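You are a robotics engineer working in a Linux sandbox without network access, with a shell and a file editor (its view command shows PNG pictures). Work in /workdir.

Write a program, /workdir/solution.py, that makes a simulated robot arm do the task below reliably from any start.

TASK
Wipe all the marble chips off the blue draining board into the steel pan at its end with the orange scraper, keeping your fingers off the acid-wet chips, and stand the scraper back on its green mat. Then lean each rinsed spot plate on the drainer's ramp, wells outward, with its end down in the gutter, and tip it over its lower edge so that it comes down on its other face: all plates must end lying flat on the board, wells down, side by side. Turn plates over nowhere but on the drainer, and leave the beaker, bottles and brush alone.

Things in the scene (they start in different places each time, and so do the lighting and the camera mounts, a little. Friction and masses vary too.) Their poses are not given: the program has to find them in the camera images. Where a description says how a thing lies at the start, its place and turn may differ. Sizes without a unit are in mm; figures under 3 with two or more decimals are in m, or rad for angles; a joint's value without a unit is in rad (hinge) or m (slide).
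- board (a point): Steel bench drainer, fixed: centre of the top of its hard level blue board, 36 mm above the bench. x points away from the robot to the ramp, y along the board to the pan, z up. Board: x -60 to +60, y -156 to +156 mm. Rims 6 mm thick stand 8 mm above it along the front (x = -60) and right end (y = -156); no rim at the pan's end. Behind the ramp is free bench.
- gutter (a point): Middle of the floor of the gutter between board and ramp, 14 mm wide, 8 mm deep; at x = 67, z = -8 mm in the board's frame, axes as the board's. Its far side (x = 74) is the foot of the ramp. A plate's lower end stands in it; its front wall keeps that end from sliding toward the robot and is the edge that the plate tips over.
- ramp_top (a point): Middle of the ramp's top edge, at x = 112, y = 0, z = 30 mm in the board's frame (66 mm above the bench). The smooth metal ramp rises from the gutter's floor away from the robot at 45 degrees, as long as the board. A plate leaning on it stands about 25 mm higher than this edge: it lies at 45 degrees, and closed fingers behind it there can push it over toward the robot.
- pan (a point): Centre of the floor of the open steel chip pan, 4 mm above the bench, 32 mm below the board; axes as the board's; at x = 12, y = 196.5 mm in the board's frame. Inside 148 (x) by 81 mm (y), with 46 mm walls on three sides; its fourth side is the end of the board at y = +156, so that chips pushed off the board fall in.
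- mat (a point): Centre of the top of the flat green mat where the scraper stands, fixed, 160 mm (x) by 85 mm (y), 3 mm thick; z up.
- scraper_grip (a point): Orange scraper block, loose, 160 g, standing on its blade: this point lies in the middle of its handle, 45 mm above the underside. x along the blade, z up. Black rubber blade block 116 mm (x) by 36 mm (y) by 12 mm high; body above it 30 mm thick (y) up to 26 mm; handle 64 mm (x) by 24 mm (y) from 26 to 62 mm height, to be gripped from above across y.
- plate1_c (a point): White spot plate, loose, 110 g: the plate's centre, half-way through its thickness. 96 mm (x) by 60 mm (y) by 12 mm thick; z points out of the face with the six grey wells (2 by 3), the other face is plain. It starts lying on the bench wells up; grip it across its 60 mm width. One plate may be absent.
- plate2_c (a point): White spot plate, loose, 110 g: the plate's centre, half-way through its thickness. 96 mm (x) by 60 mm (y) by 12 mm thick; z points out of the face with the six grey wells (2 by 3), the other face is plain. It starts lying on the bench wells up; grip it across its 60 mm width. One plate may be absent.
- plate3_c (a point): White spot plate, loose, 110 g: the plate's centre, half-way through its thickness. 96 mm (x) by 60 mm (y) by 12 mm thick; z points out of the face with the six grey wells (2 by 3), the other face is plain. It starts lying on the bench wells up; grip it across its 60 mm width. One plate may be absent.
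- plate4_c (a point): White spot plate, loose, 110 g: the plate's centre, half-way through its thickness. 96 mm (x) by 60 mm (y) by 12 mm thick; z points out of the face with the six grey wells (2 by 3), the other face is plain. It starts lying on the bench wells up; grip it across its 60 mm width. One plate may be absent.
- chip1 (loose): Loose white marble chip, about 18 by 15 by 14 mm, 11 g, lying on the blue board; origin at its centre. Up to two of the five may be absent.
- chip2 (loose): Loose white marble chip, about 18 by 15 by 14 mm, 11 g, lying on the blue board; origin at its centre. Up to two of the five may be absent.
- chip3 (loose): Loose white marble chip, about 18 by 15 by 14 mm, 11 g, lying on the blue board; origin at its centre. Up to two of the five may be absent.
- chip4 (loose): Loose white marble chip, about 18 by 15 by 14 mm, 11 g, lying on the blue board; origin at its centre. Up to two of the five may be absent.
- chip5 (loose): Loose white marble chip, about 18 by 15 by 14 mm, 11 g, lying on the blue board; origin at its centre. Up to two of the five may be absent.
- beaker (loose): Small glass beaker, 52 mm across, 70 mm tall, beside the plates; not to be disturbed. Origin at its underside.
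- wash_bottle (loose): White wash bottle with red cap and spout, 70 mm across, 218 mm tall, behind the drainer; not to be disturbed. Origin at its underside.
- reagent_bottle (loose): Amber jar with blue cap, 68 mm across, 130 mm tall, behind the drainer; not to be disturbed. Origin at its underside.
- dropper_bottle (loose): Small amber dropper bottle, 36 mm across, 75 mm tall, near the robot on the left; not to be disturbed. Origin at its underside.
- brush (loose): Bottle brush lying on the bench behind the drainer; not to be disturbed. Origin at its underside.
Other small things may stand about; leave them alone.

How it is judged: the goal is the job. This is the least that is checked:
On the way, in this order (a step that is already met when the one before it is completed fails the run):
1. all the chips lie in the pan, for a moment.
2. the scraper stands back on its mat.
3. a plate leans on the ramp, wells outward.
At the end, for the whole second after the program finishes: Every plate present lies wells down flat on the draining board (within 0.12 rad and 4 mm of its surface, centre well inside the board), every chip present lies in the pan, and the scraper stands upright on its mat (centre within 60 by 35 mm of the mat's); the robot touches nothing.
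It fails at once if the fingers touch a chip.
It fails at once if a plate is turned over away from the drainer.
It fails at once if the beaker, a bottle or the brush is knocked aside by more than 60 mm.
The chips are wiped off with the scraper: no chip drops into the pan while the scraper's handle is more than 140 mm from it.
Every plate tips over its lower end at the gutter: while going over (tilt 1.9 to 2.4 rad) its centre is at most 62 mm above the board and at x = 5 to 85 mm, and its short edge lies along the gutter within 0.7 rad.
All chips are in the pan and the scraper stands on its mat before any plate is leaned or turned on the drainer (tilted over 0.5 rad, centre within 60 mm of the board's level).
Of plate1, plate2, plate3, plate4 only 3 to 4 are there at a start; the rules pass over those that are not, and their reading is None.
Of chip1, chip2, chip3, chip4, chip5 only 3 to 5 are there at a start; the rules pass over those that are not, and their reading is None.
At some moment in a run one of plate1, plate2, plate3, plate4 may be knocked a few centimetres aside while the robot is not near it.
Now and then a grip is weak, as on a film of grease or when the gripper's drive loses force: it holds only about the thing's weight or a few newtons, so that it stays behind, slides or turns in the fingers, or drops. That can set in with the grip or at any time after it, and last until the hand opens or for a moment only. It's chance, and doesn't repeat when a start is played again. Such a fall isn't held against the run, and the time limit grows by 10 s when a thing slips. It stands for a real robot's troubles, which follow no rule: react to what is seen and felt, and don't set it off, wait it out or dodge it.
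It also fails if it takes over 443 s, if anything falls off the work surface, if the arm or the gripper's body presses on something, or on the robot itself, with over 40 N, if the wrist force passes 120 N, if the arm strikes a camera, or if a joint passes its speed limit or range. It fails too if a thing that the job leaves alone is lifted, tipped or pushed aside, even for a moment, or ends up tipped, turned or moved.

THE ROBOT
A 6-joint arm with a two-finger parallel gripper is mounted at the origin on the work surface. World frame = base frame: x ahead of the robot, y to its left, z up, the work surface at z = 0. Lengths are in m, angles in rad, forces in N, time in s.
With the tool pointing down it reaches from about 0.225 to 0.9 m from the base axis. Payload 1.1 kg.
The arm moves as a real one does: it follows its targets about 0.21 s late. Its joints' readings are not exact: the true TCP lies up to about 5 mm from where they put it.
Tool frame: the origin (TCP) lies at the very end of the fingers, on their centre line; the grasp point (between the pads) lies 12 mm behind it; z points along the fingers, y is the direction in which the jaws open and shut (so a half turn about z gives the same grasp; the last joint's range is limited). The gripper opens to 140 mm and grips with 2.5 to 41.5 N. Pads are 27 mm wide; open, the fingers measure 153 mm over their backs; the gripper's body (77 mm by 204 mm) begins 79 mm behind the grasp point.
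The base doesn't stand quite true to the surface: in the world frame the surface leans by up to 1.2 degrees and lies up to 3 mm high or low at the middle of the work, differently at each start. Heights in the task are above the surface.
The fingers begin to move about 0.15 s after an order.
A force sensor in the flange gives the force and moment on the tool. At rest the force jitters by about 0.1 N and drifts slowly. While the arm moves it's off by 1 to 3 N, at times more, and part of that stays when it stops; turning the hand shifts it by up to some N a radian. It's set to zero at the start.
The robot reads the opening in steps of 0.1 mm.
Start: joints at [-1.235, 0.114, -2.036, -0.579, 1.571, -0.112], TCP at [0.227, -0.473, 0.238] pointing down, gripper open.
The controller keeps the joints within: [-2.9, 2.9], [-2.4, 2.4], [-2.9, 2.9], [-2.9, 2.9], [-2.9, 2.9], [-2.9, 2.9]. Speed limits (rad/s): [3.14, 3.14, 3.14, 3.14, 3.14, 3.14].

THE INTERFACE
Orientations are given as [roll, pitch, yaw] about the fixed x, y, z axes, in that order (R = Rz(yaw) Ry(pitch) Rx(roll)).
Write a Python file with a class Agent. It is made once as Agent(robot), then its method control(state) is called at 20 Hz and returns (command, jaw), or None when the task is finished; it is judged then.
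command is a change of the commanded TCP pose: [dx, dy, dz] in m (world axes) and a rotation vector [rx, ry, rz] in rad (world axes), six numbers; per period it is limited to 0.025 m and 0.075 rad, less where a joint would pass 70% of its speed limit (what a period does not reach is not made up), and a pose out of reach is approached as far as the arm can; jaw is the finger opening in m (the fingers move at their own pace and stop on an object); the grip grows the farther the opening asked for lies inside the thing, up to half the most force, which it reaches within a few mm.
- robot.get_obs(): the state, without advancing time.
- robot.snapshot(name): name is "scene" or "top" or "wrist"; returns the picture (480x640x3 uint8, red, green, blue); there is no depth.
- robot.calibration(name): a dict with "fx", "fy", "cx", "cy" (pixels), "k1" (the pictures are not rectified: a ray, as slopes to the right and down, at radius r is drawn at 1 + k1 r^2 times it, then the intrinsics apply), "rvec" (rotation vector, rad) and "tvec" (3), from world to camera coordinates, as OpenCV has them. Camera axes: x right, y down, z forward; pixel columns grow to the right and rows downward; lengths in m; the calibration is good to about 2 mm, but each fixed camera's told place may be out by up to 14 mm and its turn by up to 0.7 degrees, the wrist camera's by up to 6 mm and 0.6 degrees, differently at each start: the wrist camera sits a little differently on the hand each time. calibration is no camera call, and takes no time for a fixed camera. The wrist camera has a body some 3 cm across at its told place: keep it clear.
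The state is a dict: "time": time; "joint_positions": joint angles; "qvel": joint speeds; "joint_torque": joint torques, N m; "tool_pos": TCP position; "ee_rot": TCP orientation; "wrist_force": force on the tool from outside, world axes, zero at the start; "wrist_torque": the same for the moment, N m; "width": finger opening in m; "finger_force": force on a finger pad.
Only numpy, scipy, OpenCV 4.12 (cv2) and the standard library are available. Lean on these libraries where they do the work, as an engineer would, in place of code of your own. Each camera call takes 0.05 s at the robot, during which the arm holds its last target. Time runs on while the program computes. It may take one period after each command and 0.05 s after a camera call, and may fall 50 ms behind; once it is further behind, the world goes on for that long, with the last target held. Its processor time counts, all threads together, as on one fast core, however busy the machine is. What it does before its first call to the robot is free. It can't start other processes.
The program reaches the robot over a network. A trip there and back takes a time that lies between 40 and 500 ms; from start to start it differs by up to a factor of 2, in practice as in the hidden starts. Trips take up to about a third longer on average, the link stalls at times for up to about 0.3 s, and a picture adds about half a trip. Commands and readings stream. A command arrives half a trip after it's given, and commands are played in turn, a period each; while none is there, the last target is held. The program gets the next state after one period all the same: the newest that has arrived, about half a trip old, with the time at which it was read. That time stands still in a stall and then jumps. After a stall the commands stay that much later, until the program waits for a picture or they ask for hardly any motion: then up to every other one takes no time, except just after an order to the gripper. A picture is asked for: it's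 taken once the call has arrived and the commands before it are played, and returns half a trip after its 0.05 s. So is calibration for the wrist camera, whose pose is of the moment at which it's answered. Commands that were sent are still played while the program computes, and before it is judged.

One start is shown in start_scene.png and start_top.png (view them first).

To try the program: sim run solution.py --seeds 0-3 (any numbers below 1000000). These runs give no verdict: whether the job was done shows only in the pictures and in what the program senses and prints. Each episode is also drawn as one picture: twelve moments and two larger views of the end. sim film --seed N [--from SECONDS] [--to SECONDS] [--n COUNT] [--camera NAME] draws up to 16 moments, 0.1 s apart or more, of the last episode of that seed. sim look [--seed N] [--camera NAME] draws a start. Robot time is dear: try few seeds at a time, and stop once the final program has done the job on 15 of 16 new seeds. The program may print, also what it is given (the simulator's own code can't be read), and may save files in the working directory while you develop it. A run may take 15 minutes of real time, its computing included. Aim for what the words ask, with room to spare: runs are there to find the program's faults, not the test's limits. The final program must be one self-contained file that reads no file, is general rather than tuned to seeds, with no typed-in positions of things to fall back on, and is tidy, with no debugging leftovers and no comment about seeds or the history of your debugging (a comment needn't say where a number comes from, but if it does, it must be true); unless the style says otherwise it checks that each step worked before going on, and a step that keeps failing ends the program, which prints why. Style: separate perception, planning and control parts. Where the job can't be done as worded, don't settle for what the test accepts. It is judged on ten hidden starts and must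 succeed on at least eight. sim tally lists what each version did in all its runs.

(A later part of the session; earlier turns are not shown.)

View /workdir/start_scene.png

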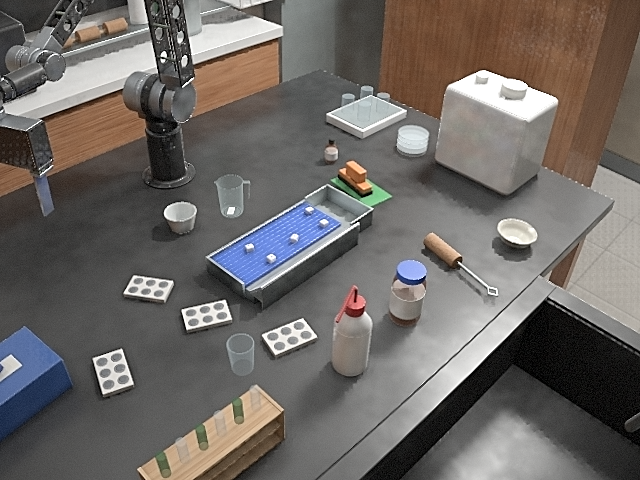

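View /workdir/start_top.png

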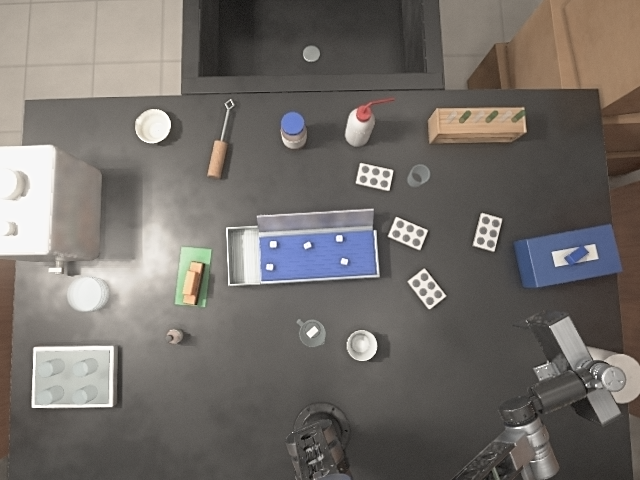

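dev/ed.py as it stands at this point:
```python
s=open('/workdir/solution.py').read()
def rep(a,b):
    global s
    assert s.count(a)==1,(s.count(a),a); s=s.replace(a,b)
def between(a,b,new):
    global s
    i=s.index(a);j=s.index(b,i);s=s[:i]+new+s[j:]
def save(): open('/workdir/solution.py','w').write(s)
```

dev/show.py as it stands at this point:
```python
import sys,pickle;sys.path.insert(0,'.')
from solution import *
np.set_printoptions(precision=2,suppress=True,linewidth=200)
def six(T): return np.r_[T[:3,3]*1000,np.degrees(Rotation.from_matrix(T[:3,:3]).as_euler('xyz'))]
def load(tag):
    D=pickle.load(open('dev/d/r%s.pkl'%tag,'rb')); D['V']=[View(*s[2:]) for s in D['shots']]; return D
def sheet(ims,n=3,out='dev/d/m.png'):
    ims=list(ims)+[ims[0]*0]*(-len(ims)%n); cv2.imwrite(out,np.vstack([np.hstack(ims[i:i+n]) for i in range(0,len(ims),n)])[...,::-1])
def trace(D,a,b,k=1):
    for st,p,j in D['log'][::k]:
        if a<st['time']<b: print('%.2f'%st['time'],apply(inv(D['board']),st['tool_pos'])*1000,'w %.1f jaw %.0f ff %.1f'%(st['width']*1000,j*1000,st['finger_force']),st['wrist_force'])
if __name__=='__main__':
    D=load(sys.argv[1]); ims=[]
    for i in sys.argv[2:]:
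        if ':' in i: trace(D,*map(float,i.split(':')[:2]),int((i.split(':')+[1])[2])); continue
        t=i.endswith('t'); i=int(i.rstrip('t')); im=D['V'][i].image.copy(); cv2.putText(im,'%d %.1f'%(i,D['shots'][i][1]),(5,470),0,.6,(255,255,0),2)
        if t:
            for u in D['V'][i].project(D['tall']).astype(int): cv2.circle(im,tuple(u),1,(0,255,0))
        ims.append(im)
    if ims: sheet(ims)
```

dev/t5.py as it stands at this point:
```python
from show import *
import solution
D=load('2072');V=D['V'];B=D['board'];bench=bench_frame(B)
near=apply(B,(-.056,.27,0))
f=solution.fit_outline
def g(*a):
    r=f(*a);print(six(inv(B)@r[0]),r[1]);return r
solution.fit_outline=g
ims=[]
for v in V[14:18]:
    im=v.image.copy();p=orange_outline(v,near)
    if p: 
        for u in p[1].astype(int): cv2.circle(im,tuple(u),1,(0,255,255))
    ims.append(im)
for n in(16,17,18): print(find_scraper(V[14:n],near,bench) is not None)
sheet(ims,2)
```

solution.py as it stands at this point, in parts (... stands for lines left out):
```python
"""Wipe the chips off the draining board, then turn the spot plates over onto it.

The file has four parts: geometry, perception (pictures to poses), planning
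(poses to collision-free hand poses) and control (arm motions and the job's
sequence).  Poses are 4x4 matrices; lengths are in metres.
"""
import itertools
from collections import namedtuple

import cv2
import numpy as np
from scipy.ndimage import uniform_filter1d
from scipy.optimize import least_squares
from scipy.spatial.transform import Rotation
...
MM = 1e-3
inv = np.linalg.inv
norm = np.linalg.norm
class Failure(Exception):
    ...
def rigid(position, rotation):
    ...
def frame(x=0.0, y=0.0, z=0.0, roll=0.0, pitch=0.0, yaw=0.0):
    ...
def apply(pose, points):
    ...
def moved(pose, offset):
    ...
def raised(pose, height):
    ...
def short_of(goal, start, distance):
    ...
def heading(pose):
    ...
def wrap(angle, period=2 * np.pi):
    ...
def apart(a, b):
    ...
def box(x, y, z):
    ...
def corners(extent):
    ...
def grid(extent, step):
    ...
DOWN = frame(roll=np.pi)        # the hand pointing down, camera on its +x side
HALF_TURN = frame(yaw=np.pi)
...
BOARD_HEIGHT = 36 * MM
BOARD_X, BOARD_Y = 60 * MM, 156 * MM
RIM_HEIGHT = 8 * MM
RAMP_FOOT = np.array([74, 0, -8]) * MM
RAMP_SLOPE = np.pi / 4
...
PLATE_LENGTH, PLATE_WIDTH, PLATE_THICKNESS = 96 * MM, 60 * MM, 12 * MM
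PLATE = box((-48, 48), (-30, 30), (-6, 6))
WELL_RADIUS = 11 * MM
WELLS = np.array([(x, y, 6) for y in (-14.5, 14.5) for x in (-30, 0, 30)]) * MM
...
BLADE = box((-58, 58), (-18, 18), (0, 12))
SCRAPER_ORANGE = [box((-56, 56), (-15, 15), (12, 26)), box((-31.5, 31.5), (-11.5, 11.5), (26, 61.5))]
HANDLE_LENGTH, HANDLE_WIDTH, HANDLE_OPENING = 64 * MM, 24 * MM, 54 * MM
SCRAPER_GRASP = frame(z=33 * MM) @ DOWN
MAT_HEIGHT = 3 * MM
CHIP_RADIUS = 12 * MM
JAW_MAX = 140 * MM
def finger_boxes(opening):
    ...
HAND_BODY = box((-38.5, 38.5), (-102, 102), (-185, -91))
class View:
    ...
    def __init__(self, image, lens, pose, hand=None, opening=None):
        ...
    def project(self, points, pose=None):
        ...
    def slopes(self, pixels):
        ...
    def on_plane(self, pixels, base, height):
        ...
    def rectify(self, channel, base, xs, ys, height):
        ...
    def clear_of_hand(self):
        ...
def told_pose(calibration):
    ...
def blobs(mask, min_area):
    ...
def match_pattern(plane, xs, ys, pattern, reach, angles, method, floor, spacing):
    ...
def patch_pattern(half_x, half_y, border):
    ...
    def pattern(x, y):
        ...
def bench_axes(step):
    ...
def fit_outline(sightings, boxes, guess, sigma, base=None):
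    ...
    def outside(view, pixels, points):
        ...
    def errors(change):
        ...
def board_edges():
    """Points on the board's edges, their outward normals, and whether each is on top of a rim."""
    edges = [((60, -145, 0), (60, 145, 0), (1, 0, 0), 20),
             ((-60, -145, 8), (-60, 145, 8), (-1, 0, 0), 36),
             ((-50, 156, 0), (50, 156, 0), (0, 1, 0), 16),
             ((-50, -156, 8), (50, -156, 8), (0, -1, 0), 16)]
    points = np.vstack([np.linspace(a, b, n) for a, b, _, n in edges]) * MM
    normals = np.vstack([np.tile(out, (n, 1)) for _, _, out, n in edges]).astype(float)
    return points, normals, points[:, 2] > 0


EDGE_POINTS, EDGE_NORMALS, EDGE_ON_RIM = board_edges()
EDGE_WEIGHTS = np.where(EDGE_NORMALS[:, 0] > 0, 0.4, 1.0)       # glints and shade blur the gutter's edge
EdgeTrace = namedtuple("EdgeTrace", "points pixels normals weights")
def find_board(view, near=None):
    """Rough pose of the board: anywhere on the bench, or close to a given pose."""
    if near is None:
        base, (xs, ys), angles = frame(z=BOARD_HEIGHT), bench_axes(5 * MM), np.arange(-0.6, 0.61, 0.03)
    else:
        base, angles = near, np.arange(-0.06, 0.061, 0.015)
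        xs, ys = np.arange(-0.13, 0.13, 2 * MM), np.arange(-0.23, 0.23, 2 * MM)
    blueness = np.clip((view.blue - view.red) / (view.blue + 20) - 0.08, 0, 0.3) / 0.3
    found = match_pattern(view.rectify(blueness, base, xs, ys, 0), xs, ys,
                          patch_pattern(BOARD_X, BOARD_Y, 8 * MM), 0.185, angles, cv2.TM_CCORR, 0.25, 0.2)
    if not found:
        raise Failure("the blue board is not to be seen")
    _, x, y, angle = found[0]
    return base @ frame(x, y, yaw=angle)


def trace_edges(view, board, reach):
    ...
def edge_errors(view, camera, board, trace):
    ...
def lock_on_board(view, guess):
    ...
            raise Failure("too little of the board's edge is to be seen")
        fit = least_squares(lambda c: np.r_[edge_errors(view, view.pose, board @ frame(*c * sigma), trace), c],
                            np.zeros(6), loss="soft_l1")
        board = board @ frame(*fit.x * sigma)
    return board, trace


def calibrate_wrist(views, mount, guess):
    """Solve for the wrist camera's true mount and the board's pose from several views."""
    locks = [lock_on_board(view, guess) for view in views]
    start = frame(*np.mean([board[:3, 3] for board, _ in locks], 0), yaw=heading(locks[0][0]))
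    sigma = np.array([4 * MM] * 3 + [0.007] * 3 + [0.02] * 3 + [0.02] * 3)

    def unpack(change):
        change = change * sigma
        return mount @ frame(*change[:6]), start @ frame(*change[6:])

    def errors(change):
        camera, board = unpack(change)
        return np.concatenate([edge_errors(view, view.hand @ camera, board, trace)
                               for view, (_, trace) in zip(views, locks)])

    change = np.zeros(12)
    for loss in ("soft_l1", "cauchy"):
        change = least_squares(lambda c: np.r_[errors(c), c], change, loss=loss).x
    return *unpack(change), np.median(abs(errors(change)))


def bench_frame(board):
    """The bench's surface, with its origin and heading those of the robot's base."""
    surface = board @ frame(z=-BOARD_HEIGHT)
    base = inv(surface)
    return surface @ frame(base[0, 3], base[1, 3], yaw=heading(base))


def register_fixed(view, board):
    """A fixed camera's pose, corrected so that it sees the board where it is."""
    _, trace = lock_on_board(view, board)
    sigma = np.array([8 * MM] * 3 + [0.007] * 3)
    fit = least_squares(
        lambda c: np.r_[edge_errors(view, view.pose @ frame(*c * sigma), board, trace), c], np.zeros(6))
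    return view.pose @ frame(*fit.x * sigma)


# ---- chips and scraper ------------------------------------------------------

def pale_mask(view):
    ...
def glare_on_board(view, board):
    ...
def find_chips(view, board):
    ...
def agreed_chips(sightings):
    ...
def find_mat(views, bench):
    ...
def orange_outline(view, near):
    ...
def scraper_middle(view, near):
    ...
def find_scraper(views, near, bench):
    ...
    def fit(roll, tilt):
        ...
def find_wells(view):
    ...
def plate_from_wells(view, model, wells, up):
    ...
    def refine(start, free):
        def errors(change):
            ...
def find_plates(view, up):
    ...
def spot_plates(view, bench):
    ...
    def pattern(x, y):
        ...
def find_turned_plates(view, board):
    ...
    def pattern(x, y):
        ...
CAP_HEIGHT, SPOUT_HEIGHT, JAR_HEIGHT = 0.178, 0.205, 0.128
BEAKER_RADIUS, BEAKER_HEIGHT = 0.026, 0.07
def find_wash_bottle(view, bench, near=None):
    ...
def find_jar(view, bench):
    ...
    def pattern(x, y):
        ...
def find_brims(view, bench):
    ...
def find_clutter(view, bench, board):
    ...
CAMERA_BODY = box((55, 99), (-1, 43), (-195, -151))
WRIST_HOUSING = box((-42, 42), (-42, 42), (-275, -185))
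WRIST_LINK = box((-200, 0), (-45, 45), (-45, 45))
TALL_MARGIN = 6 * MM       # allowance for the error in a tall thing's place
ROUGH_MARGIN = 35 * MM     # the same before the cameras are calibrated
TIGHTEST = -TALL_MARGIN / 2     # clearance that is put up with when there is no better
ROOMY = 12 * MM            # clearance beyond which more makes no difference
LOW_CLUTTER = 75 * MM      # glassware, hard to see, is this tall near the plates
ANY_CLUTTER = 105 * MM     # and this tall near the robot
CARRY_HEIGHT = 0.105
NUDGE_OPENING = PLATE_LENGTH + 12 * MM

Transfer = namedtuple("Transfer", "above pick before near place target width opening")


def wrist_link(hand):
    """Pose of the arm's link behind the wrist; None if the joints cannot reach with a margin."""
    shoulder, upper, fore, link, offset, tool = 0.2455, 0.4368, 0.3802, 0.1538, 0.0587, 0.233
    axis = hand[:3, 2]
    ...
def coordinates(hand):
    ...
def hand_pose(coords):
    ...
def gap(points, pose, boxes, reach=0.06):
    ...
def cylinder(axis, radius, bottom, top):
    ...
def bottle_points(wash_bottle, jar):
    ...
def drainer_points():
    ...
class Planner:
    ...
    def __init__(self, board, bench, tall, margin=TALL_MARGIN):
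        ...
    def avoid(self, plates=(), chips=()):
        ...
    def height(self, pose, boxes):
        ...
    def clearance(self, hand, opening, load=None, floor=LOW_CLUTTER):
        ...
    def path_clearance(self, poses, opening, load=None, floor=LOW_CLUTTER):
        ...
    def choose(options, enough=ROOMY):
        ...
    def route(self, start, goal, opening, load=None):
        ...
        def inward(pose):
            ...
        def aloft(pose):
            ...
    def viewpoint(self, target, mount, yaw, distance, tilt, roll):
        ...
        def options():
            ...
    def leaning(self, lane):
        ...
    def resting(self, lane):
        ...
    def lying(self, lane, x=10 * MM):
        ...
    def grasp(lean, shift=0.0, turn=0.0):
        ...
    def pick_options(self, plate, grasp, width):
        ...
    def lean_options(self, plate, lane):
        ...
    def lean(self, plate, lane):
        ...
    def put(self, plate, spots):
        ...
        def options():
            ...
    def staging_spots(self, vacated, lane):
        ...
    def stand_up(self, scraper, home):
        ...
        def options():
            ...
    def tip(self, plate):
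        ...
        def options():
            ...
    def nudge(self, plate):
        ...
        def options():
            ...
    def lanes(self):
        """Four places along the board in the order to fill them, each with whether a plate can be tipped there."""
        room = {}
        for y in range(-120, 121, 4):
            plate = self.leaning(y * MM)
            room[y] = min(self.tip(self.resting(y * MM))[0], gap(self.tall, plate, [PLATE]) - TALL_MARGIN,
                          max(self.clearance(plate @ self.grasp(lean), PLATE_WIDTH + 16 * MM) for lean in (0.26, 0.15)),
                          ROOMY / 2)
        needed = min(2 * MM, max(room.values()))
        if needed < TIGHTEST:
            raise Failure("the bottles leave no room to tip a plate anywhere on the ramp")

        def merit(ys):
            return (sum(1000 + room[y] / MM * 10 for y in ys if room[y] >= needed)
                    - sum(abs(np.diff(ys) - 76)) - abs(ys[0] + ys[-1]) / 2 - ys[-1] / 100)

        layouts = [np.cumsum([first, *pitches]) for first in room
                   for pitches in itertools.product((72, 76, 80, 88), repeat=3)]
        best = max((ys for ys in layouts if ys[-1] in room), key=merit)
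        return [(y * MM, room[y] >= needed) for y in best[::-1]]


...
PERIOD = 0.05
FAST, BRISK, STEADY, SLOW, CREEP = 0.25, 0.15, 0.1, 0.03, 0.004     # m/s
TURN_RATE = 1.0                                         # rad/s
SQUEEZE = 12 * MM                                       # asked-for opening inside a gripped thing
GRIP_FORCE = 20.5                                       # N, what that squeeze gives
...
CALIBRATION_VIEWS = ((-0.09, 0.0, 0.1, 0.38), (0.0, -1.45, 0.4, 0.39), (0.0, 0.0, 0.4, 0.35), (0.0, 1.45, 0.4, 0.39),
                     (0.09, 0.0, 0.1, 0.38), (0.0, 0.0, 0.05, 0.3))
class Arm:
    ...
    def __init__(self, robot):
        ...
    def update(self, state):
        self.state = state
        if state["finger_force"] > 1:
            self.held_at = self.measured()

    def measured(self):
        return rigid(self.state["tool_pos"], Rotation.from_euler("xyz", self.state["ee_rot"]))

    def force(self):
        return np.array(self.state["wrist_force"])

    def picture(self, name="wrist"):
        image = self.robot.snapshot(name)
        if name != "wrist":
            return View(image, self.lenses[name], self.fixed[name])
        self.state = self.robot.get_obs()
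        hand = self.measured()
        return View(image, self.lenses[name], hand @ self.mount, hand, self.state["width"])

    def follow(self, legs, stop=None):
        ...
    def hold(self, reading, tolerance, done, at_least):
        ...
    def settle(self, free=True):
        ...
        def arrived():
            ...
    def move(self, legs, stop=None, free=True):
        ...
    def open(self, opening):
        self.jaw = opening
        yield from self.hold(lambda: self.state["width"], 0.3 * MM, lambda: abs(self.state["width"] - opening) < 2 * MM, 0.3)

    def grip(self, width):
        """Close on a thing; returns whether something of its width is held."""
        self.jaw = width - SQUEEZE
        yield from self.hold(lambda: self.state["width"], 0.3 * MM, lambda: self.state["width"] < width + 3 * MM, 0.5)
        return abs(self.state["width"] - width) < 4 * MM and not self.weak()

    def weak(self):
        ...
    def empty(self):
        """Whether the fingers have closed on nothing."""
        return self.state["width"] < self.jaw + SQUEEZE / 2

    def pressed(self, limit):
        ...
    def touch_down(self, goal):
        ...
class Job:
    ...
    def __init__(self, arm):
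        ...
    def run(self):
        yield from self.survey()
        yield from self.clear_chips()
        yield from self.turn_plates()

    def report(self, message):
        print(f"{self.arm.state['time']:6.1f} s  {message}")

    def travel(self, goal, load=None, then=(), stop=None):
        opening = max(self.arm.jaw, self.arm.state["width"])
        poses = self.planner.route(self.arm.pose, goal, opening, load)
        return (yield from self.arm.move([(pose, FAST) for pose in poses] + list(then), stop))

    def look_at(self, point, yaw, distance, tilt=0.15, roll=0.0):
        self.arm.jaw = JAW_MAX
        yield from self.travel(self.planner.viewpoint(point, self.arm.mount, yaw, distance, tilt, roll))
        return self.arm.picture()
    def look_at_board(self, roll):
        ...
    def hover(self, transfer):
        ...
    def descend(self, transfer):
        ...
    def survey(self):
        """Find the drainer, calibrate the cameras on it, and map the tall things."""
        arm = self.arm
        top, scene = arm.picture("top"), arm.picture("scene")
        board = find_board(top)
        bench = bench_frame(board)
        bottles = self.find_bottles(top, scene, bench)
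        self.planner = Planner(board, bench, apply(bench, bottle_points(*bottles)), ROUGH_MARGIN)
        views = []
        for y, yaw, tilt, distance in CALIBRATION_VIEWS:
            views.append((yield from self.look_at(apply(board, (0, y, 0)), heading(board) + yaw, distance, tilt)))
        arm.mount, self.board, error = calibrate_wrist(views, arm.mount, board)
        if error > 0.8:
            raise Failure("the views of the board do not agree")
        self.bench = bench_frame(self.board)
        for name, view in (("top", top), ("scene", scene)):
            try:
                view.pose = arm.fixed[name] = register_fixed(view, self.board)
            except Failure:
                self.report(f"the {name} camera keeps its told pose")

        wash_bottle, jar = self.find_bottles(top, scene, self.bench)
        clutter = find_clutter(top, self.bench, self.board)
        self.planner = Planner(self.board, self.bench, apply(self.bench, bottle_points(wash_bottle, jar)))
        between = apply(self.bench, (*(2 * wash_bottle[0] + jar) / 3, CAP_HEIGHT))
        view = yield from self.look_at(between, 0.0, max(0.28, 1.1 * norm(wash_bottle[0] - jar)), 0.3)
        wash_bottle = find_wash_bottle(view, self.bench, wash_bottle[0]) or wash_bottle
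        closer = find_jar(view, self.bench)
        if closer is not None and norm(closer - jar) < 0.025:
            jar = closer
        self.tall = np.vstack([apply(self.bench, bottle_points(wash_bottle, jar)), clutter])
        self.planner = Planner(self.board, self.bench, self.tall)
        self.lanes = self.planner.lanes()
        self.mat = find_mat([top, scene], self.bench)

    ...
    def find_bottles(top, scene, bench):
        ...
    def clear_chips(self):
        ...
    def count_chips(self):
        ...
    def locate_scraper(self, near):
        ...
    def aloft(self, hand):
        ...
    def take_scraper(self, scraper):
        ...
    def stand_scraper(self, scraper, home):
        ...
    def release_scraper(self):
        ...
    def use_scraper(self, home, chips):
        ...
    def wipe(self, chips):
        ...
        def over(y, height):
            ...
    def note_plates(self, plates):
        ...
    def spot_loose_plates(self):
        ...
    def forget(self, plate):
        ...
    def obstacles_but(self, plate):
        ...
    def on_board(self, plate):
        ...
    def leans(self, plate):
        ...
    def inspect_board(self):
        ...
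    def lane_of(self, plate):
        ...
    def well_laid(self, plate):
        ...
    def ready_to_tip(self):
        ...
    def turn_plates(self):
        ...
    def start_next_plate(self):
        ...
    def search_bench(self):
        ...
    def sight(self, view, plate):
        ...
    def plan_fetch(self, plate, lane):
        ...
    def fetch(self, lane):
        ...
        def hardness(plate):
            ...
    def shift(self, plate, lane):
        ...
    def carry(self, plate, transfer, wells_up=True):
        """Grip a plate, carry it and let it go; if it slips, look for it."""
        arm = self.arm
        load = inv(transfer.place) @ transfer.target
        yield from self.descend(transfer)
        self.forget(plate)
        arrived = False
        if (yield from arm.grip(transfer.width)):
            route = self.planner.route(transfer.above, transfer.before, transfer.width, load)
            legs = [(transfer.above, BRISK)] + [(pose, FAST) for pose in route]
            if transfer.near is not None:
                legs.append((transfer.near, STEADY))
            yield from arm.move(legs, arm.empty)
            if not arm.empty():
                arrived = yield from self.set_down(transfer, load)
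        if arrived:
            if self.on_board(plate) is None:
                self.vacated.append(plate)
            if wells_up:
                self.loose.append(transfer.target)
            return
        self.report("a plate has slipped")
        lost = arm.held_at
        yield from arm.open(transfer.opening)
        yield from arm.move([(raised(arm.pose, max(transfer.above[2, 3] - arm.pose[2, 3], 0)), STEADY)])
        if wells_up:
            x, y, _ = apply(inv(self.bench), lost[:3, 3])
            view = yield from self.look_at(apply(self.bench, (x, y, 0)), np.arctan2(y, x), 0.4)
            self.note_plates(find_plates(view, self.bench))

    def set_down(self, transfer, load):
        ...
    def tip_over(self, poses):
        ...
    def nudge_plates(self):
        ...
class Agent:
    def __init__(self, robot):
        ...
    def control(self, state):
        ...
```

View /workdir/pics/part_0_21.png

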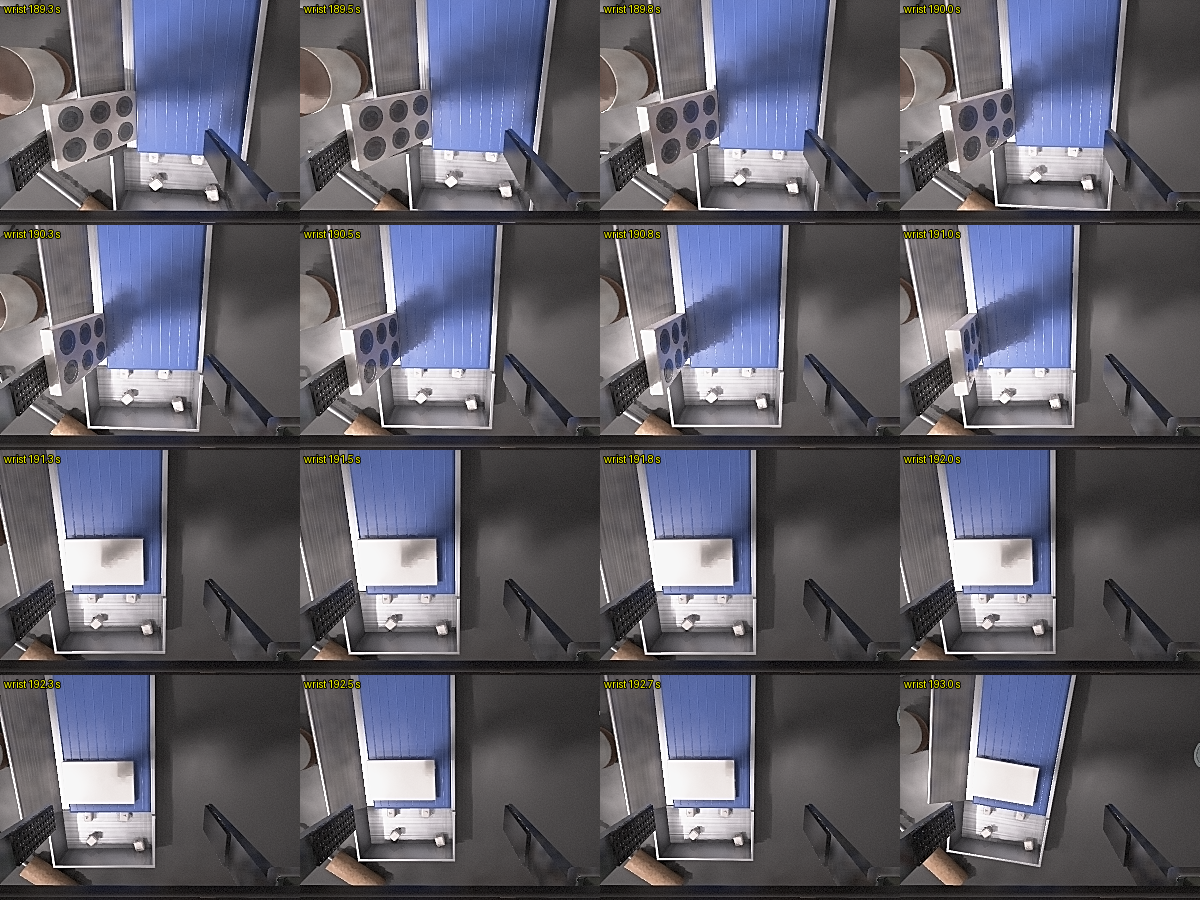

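```bash
cd /workdir/dev; python3 - <<'E'
from ed import *
import ed
rep("near, np.arange(-0.06, 0.061, 0.015)","near, np.arange(-0.12, 0.121, 0.015)")
between("def calibrate_wrist(","def bench_frame(",'''def calibrate_wrist(views, mount, guess):
    """Solve for the wrist camera's true mount and the board's pose from several views."""
    boards, traces = [], {}
    for view in views:
        with contextlib.suppress(Failure):
            board, traces[view] = lock_on_board(view, guess)
            boards.append((*board[:3, 3], 0, 0, heading(board)))
    if len(boards) < 4:
        raise Failure("the wrist camera does not see the board well enough")
    start = frame(*np.median(boards, 0))
    sigma = np.array([4 * MM] * 3 + [0.007] * 3 + [0.02] * 3 + [0.02] * 3)

    def unpack(change):
        change = change * sigma
        return mount @ frame(*change[:6]), start @ frame(*change[6:])

    def errors(change):
        camera, board = unpack(change)
        return np.concatenate([edge_errors(view, view.hand @ camera, board, trace) for view, trace in traces.items()])

    def solve(change, loss):
        return least_squares(lambda c: np.r_[errors(c), c], change, loss=loss).x

    change = solve(solve(np.zeros(12), "soft_l1"), "cauchy")
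    camera, board = unpack(change)
    for view in views:      # trace again from the joint solution, in case glare misled a single view
        view.pose = view.hand @ camera
        traces[view] = trace_edges(view, board, 4)
    change = solve(change, "cauchy")
    if np.median(abs(errors(change))) > 0.8:
        raise Failure("the views of the board do not agree")
    return unpack(change)


''')
rep("import itertools\n","import contextlib\nimport itertools\n")
rep('''        arm.mount, self.board, error = calibrate_wrist(views, arm.mount, board)
        if error > 0.8:
            raise Failure("the views of the board do not agree")
''','''        arm.mount, self.board = calibrate_wrist(views, arm.mount, board)
''')
rep('''keeps its told pose")

        wash_bottle''','''keeps its told pose")
        self.mat = find_mat([top, scene], self.bench)
        yield from self.map_obstacles(top, scene)

    def map_obstacles(self, top, scene):
        """Place the tall things, the bottles by a closer look, and lay out the plates' lanes among them."""
        wash_bottle''')
rep('''        self.lanes = self.planner.lanes()
        self.mat = find_mat([top, scene], self.bench)
''','''        self.lanes = self.planner.lanes()
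''')
rep('''"""Find the drainer, calibrate the cameras on it, and map the tall things."""''','''"""Find the drainer and the mat, and calibrate the cameras on the board."""''')
rep('''    def travel(self, goal, load=None, then=(), stop=None):
        opening = max(self.arm.jaw, self.arm.state["width"])
        poses = self.planner.route(self.arm.pose, goal, opening, load)
        return (yield from self.arm.move([(pose, FAST) for pose in poses] + list(then), stop))''','''    def travel(self, goal, then=()):
        """Take the empty hand to a pose by a clear route, and on through some more legs."""
        poses = self.planner.route(self.arm.pose, goal, max(self.arm.jaw, self.arm.state["width"]))
        yield from self.arm.move([(pose, FAST) for pose in poses] + list(then))''')
rep('''        yield from self.hold(lambda: self.state["width"], 0.3 * MM, lambda: abs(self.state["width"] - opening) < 2 * MM, 0.3)''','''        yield from self.hold(self.width, 0.3 * MM, lambda: abs(self.width() - opening) < 2 * MM, 0.3)''')
rep('''self.hold(lambda: self.state["width"], 0.3 * MM, lambda: self.state["width"] < width + 3 * MM, 0.5)
        return abs(self.state["width"] - width)''','''self.hold(self.width, 0.3 * MM, lambda: self.width() < width + 3 * MM, 0.5)
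        return abs(self.width() - width)''')
rep('''        return self.state["width"] < self.jaw''','''        return self.width() < self.jaw''')
rep('''hand, self.state["width"])''','''hand, self.width())''')
rep('''self.arm.state["width"]''','''self.arm.width()''')
rep('''    def force(self):''','''    def width(self):
        return self.state["width"]

    def force(self):''')
rep('''Transfer = namedtuple(''','''# Hand poses for moving a thing: above and at the pick; before, near (if the hand tilts first) and at the place.
Transfer = namedtuple(''')
rep('''        """Four places along the board in the order to fill them, each with whether a plate can be tipped there."""''','''        """Four lanes (places y for a plate) in the order to fill them, each with whether a plate can be tipped in it."""''')
rep('''        """Points on the board's edges''' if False else '''    return points, normals, points[:, 2] > 0''','''    return points, normals, points[:, 2] > 0''')
rep('''        self.report("a plate has slipped")
''','''        self.report("a plate has slipped" if arm.empty() else "the grip on a plate is weak")
''')
save()
E
cd ..; awk 'length>120{print FILENAME": "FNR": "length}' solution.py; cat > dev/t5.py <<'E'
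from show import *
for tag in ('3528','7779','5752','1874','6711','6613'):
    D=load(tag);V=D['V'];M,B=calibrate_wrist(V[2:8],D['m0'],find_board(V[0]));print(six(inv(D['mount'])@M),six(inv(D['board'])@B))
E
python3 dev/t5.py; time sim run solution.py --seeds 1000-1007
```

```text
solution.py: 485: 136
solution.py: 939: 121
solution.py: 981: 121
[-0.4  -0.01 -0.   -0.01  0.06 -0.01] [ 0.01 -0.03  0.01 -0.05  0.23  0.02]
[-0.04 -0.13  0.08 -0.01  0.    0.  ] [ 0.03  0.03 -0.06 -0.01  0.05 -0.02]
[-0.15 -0.15 -0.07 -0.02  0.02 -0.01] [-0.    0.04  0.01 -0.02  0.01  0.01]
[-0.03 -0.04 -0.03 -0.    0.   -0.  ] [ 0.02  0.02  0.03 -0.01  0.02  0.  ]
[-0.05  0.1  -0.13  0.02  0.    0.01] [ 0.04  0.03  0.14 -0.01 -0.07 -0.02]
[ 0.07 -0.22 -0.02 -0.03 -0.01  0.  ] [ 0.04 -0.02  0.02  0.03  0.01 -0.  ]
seed 1000: ran (218.68 s, 3.32 s of it while the program computed)
  peaks (forces smoothed over 0.04 s; joint_speed as a share of its limit): {'wrist_N': 30.35, 'joint_speed': 0.56}
  printed:
      43.7 s  wiping 5 chips
      88.1 s  the chips are in the pan and the scraper is on its mat
      88.1 s  3 plates on the bench
     108.9 s  tipping a plate
     140.0 s  tipping a plate
     190.6 s  tipping a plate
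     204.7 s  nudging a plate off the gutter
     217.2 s  all 3 plates lie wells down on the board
seed 1001: ran (283.79 s, 3.13 s of it while the program computed)
  peaks (forces smoothed over 0.04 s; joint_speed as a share of its limit): {'wrist_N': 25.76, 'joint_speed': 0.56}
  printed:
      42.4 s  wiping 3 chips
      79.0 s  the chips are in the pan and the scraper is on its mat
      79.0 s  4 plates on the bench
      93.3 s  a plate has slipped
     110.2 s  a plate has slipped
     137.4 s  tipping a plate
     167.3 s  tipping a plate
     196.8 s  tipping a plate
     235.3 s  tipping a plate
     249.6 s  nudging a plate off the gutter
     258.8 s  nudging a plate off the gutter
     265.3 s  nudging a plate off the gutter
     272.2 s  nudging a plate off the gutter
     282.3 s  all 4 plates lie wells down on the board
seed 1002: ran (189.37 s, 2.34 s of it while the program computed)
  peaks (forces smoothed over 0.04 s; joint_speed as a share of its limit): {'wrist_N': 30.44, 'joint_speed': 0.56}
  printed:
      42.9 s  wiping 5 chips
      79.9 s  the chips are in the pan and the scraper is on its mat
      79.9 s  3 plates on the bench
     100.2 s  tipping a plate
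     130.4 s  tipping a plate
     161.2 s  tipping a plate
     175.3 s  nudging a plate off the gutter
     188.0 s  all 3 plates lie wells down on the board
seed 1003: ran (220.42 s, 2.72 s of it while the program computed)
  peaks (forces smoothed over 0.04 s; joint_speed as a share of its limit): {'wrist_N': 19.14, 'joint_speed': 0.56}
  printed:
      45.6 s  wiping 4 chips
      88.5 s  the chips are in the pan and the scraper is on its mat
      88.5 s  3 plates on the bench
     110.3 s  tipping a plate
     130.9 s  a plate has slipped
     159.2 s  tipping a plate
     191.2 s  tipping a plate
     205.7 s  nudging a plate off the gutter
     218.9 s  all 3 plates lie wells down on the board
seed 1004: ran (245.64 s, 4.12 s of it while the program computed)
  peaks (forces smoothed over 0.04 s; joint_speed as a share of its limit): {'wrist_N': 116.23, 'joint_speed': 0.8}
  printed:
      46.0 s  wiping 3 chips
      48.3 s  the scraper has slipped out
      71.7 s  wiping 3 chips
     111.6 s  the chips are in the pan and the scraper is on its mat
     111.6 s  3 plates on the bench
     133.3 s  tipping a plate
     164.0 s  tipping a plate
     202.6 s  tipping a plate
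     217.3 s  nudging a plate off the gutter
     226.7 s  nudging a plate off the gutter
     233.4 s  nudging a plate off the gutter
     244.1 s  all 3 plates lie wells down on the board
seed 1005: ran (200.65 s, 2.35 s of it while the program computed)
  peaks (forces smoothed over 0.04 s; joint_speed as a share of its limit): {'wrist_N': 24.22, 'joint_speed': 0.56}
  printed:
      46.6 s  wiping 3 chips
      86.7 s  the chips are in the pan and the scraper is on its mat
      86.7 s  3 plates on the bench
     108.2 s  tipping a plate
     139.6 s  tipping a plate
     170.8 s  tipping a plate
     185.7 s  nudging a plate off the gutter
     199.1 s  all 3 plates lie wells down on the board
seed 1006: ran (258.42 s, 2.42 s of it while the program computed)
  peaks (forces smoothed over 0.04 s; joint_speed as a share of its limit): {'wrist_N': 32.22, 'joint_speed': 0.57}
  printed:
      47.5 s  wiping 3 chips
      87.0 s  the chips are in the pan and the scraper is on its mat
      87.0 s  4 plates on the bench
     108.7 s  tipping a plate
     140.3 s  tipping a plate
     173.8 s  tipping a plate
     207.2 s  tipping a plate
     222.3 s  nudging a plate off the gutter
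     232.3 s  nudging a plate off the gutter
     239.2 s  nudging a plate off the gutter
     246.2 s  nudging a plate off the gutter
     256.9 s  all 4 plates lie wells down on the board
seed 1007: ran (204.97 s, 3.44 s of it while the program computed)
  peaks (forces smoothed over 0.04 s; joint_speed as a share of its limit): {'wrist_N': 26.17, 'joint_speed': 0.53}
  printed:
      46.2 s  wiping 4 chips
      90.6 s  the chips are in the pan and the scraper is on its mat
      90.6 s  3 plates on the bench
     112.4 s  tipping a plate
     143.6 s  tipping a plate
     175.9 s  tipping a plate
     190.6 s  nudging a plate off the gutter
     203.5 s  all 3 plates lie wells down on the board
seed 1000 drawn, picture: /workdir/pics/film_28_1000.png
seed 1001 drawn, picture: /workdir/pics/film_28_1001.png
seed 1002 drawn, picture: /workdir/pics/film_28_1002.png
seed 1003 drawn, picture: /workdir/pics/film_28_1003.png
seed 1004 drawn, picture: /workdir/pics/film_28_1004.png
seed 1005 drawn, picture: /workdir/pics/film_28_1005.png
seed 1006 drawn, picture: /workdir/pics/film_28_1006.png
seed 1007 drawn, picture: /workdir/pics/film_28_1007.png
8 run

real	6m3.129s
user	0m0.028s
sys	0m0.008s
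```

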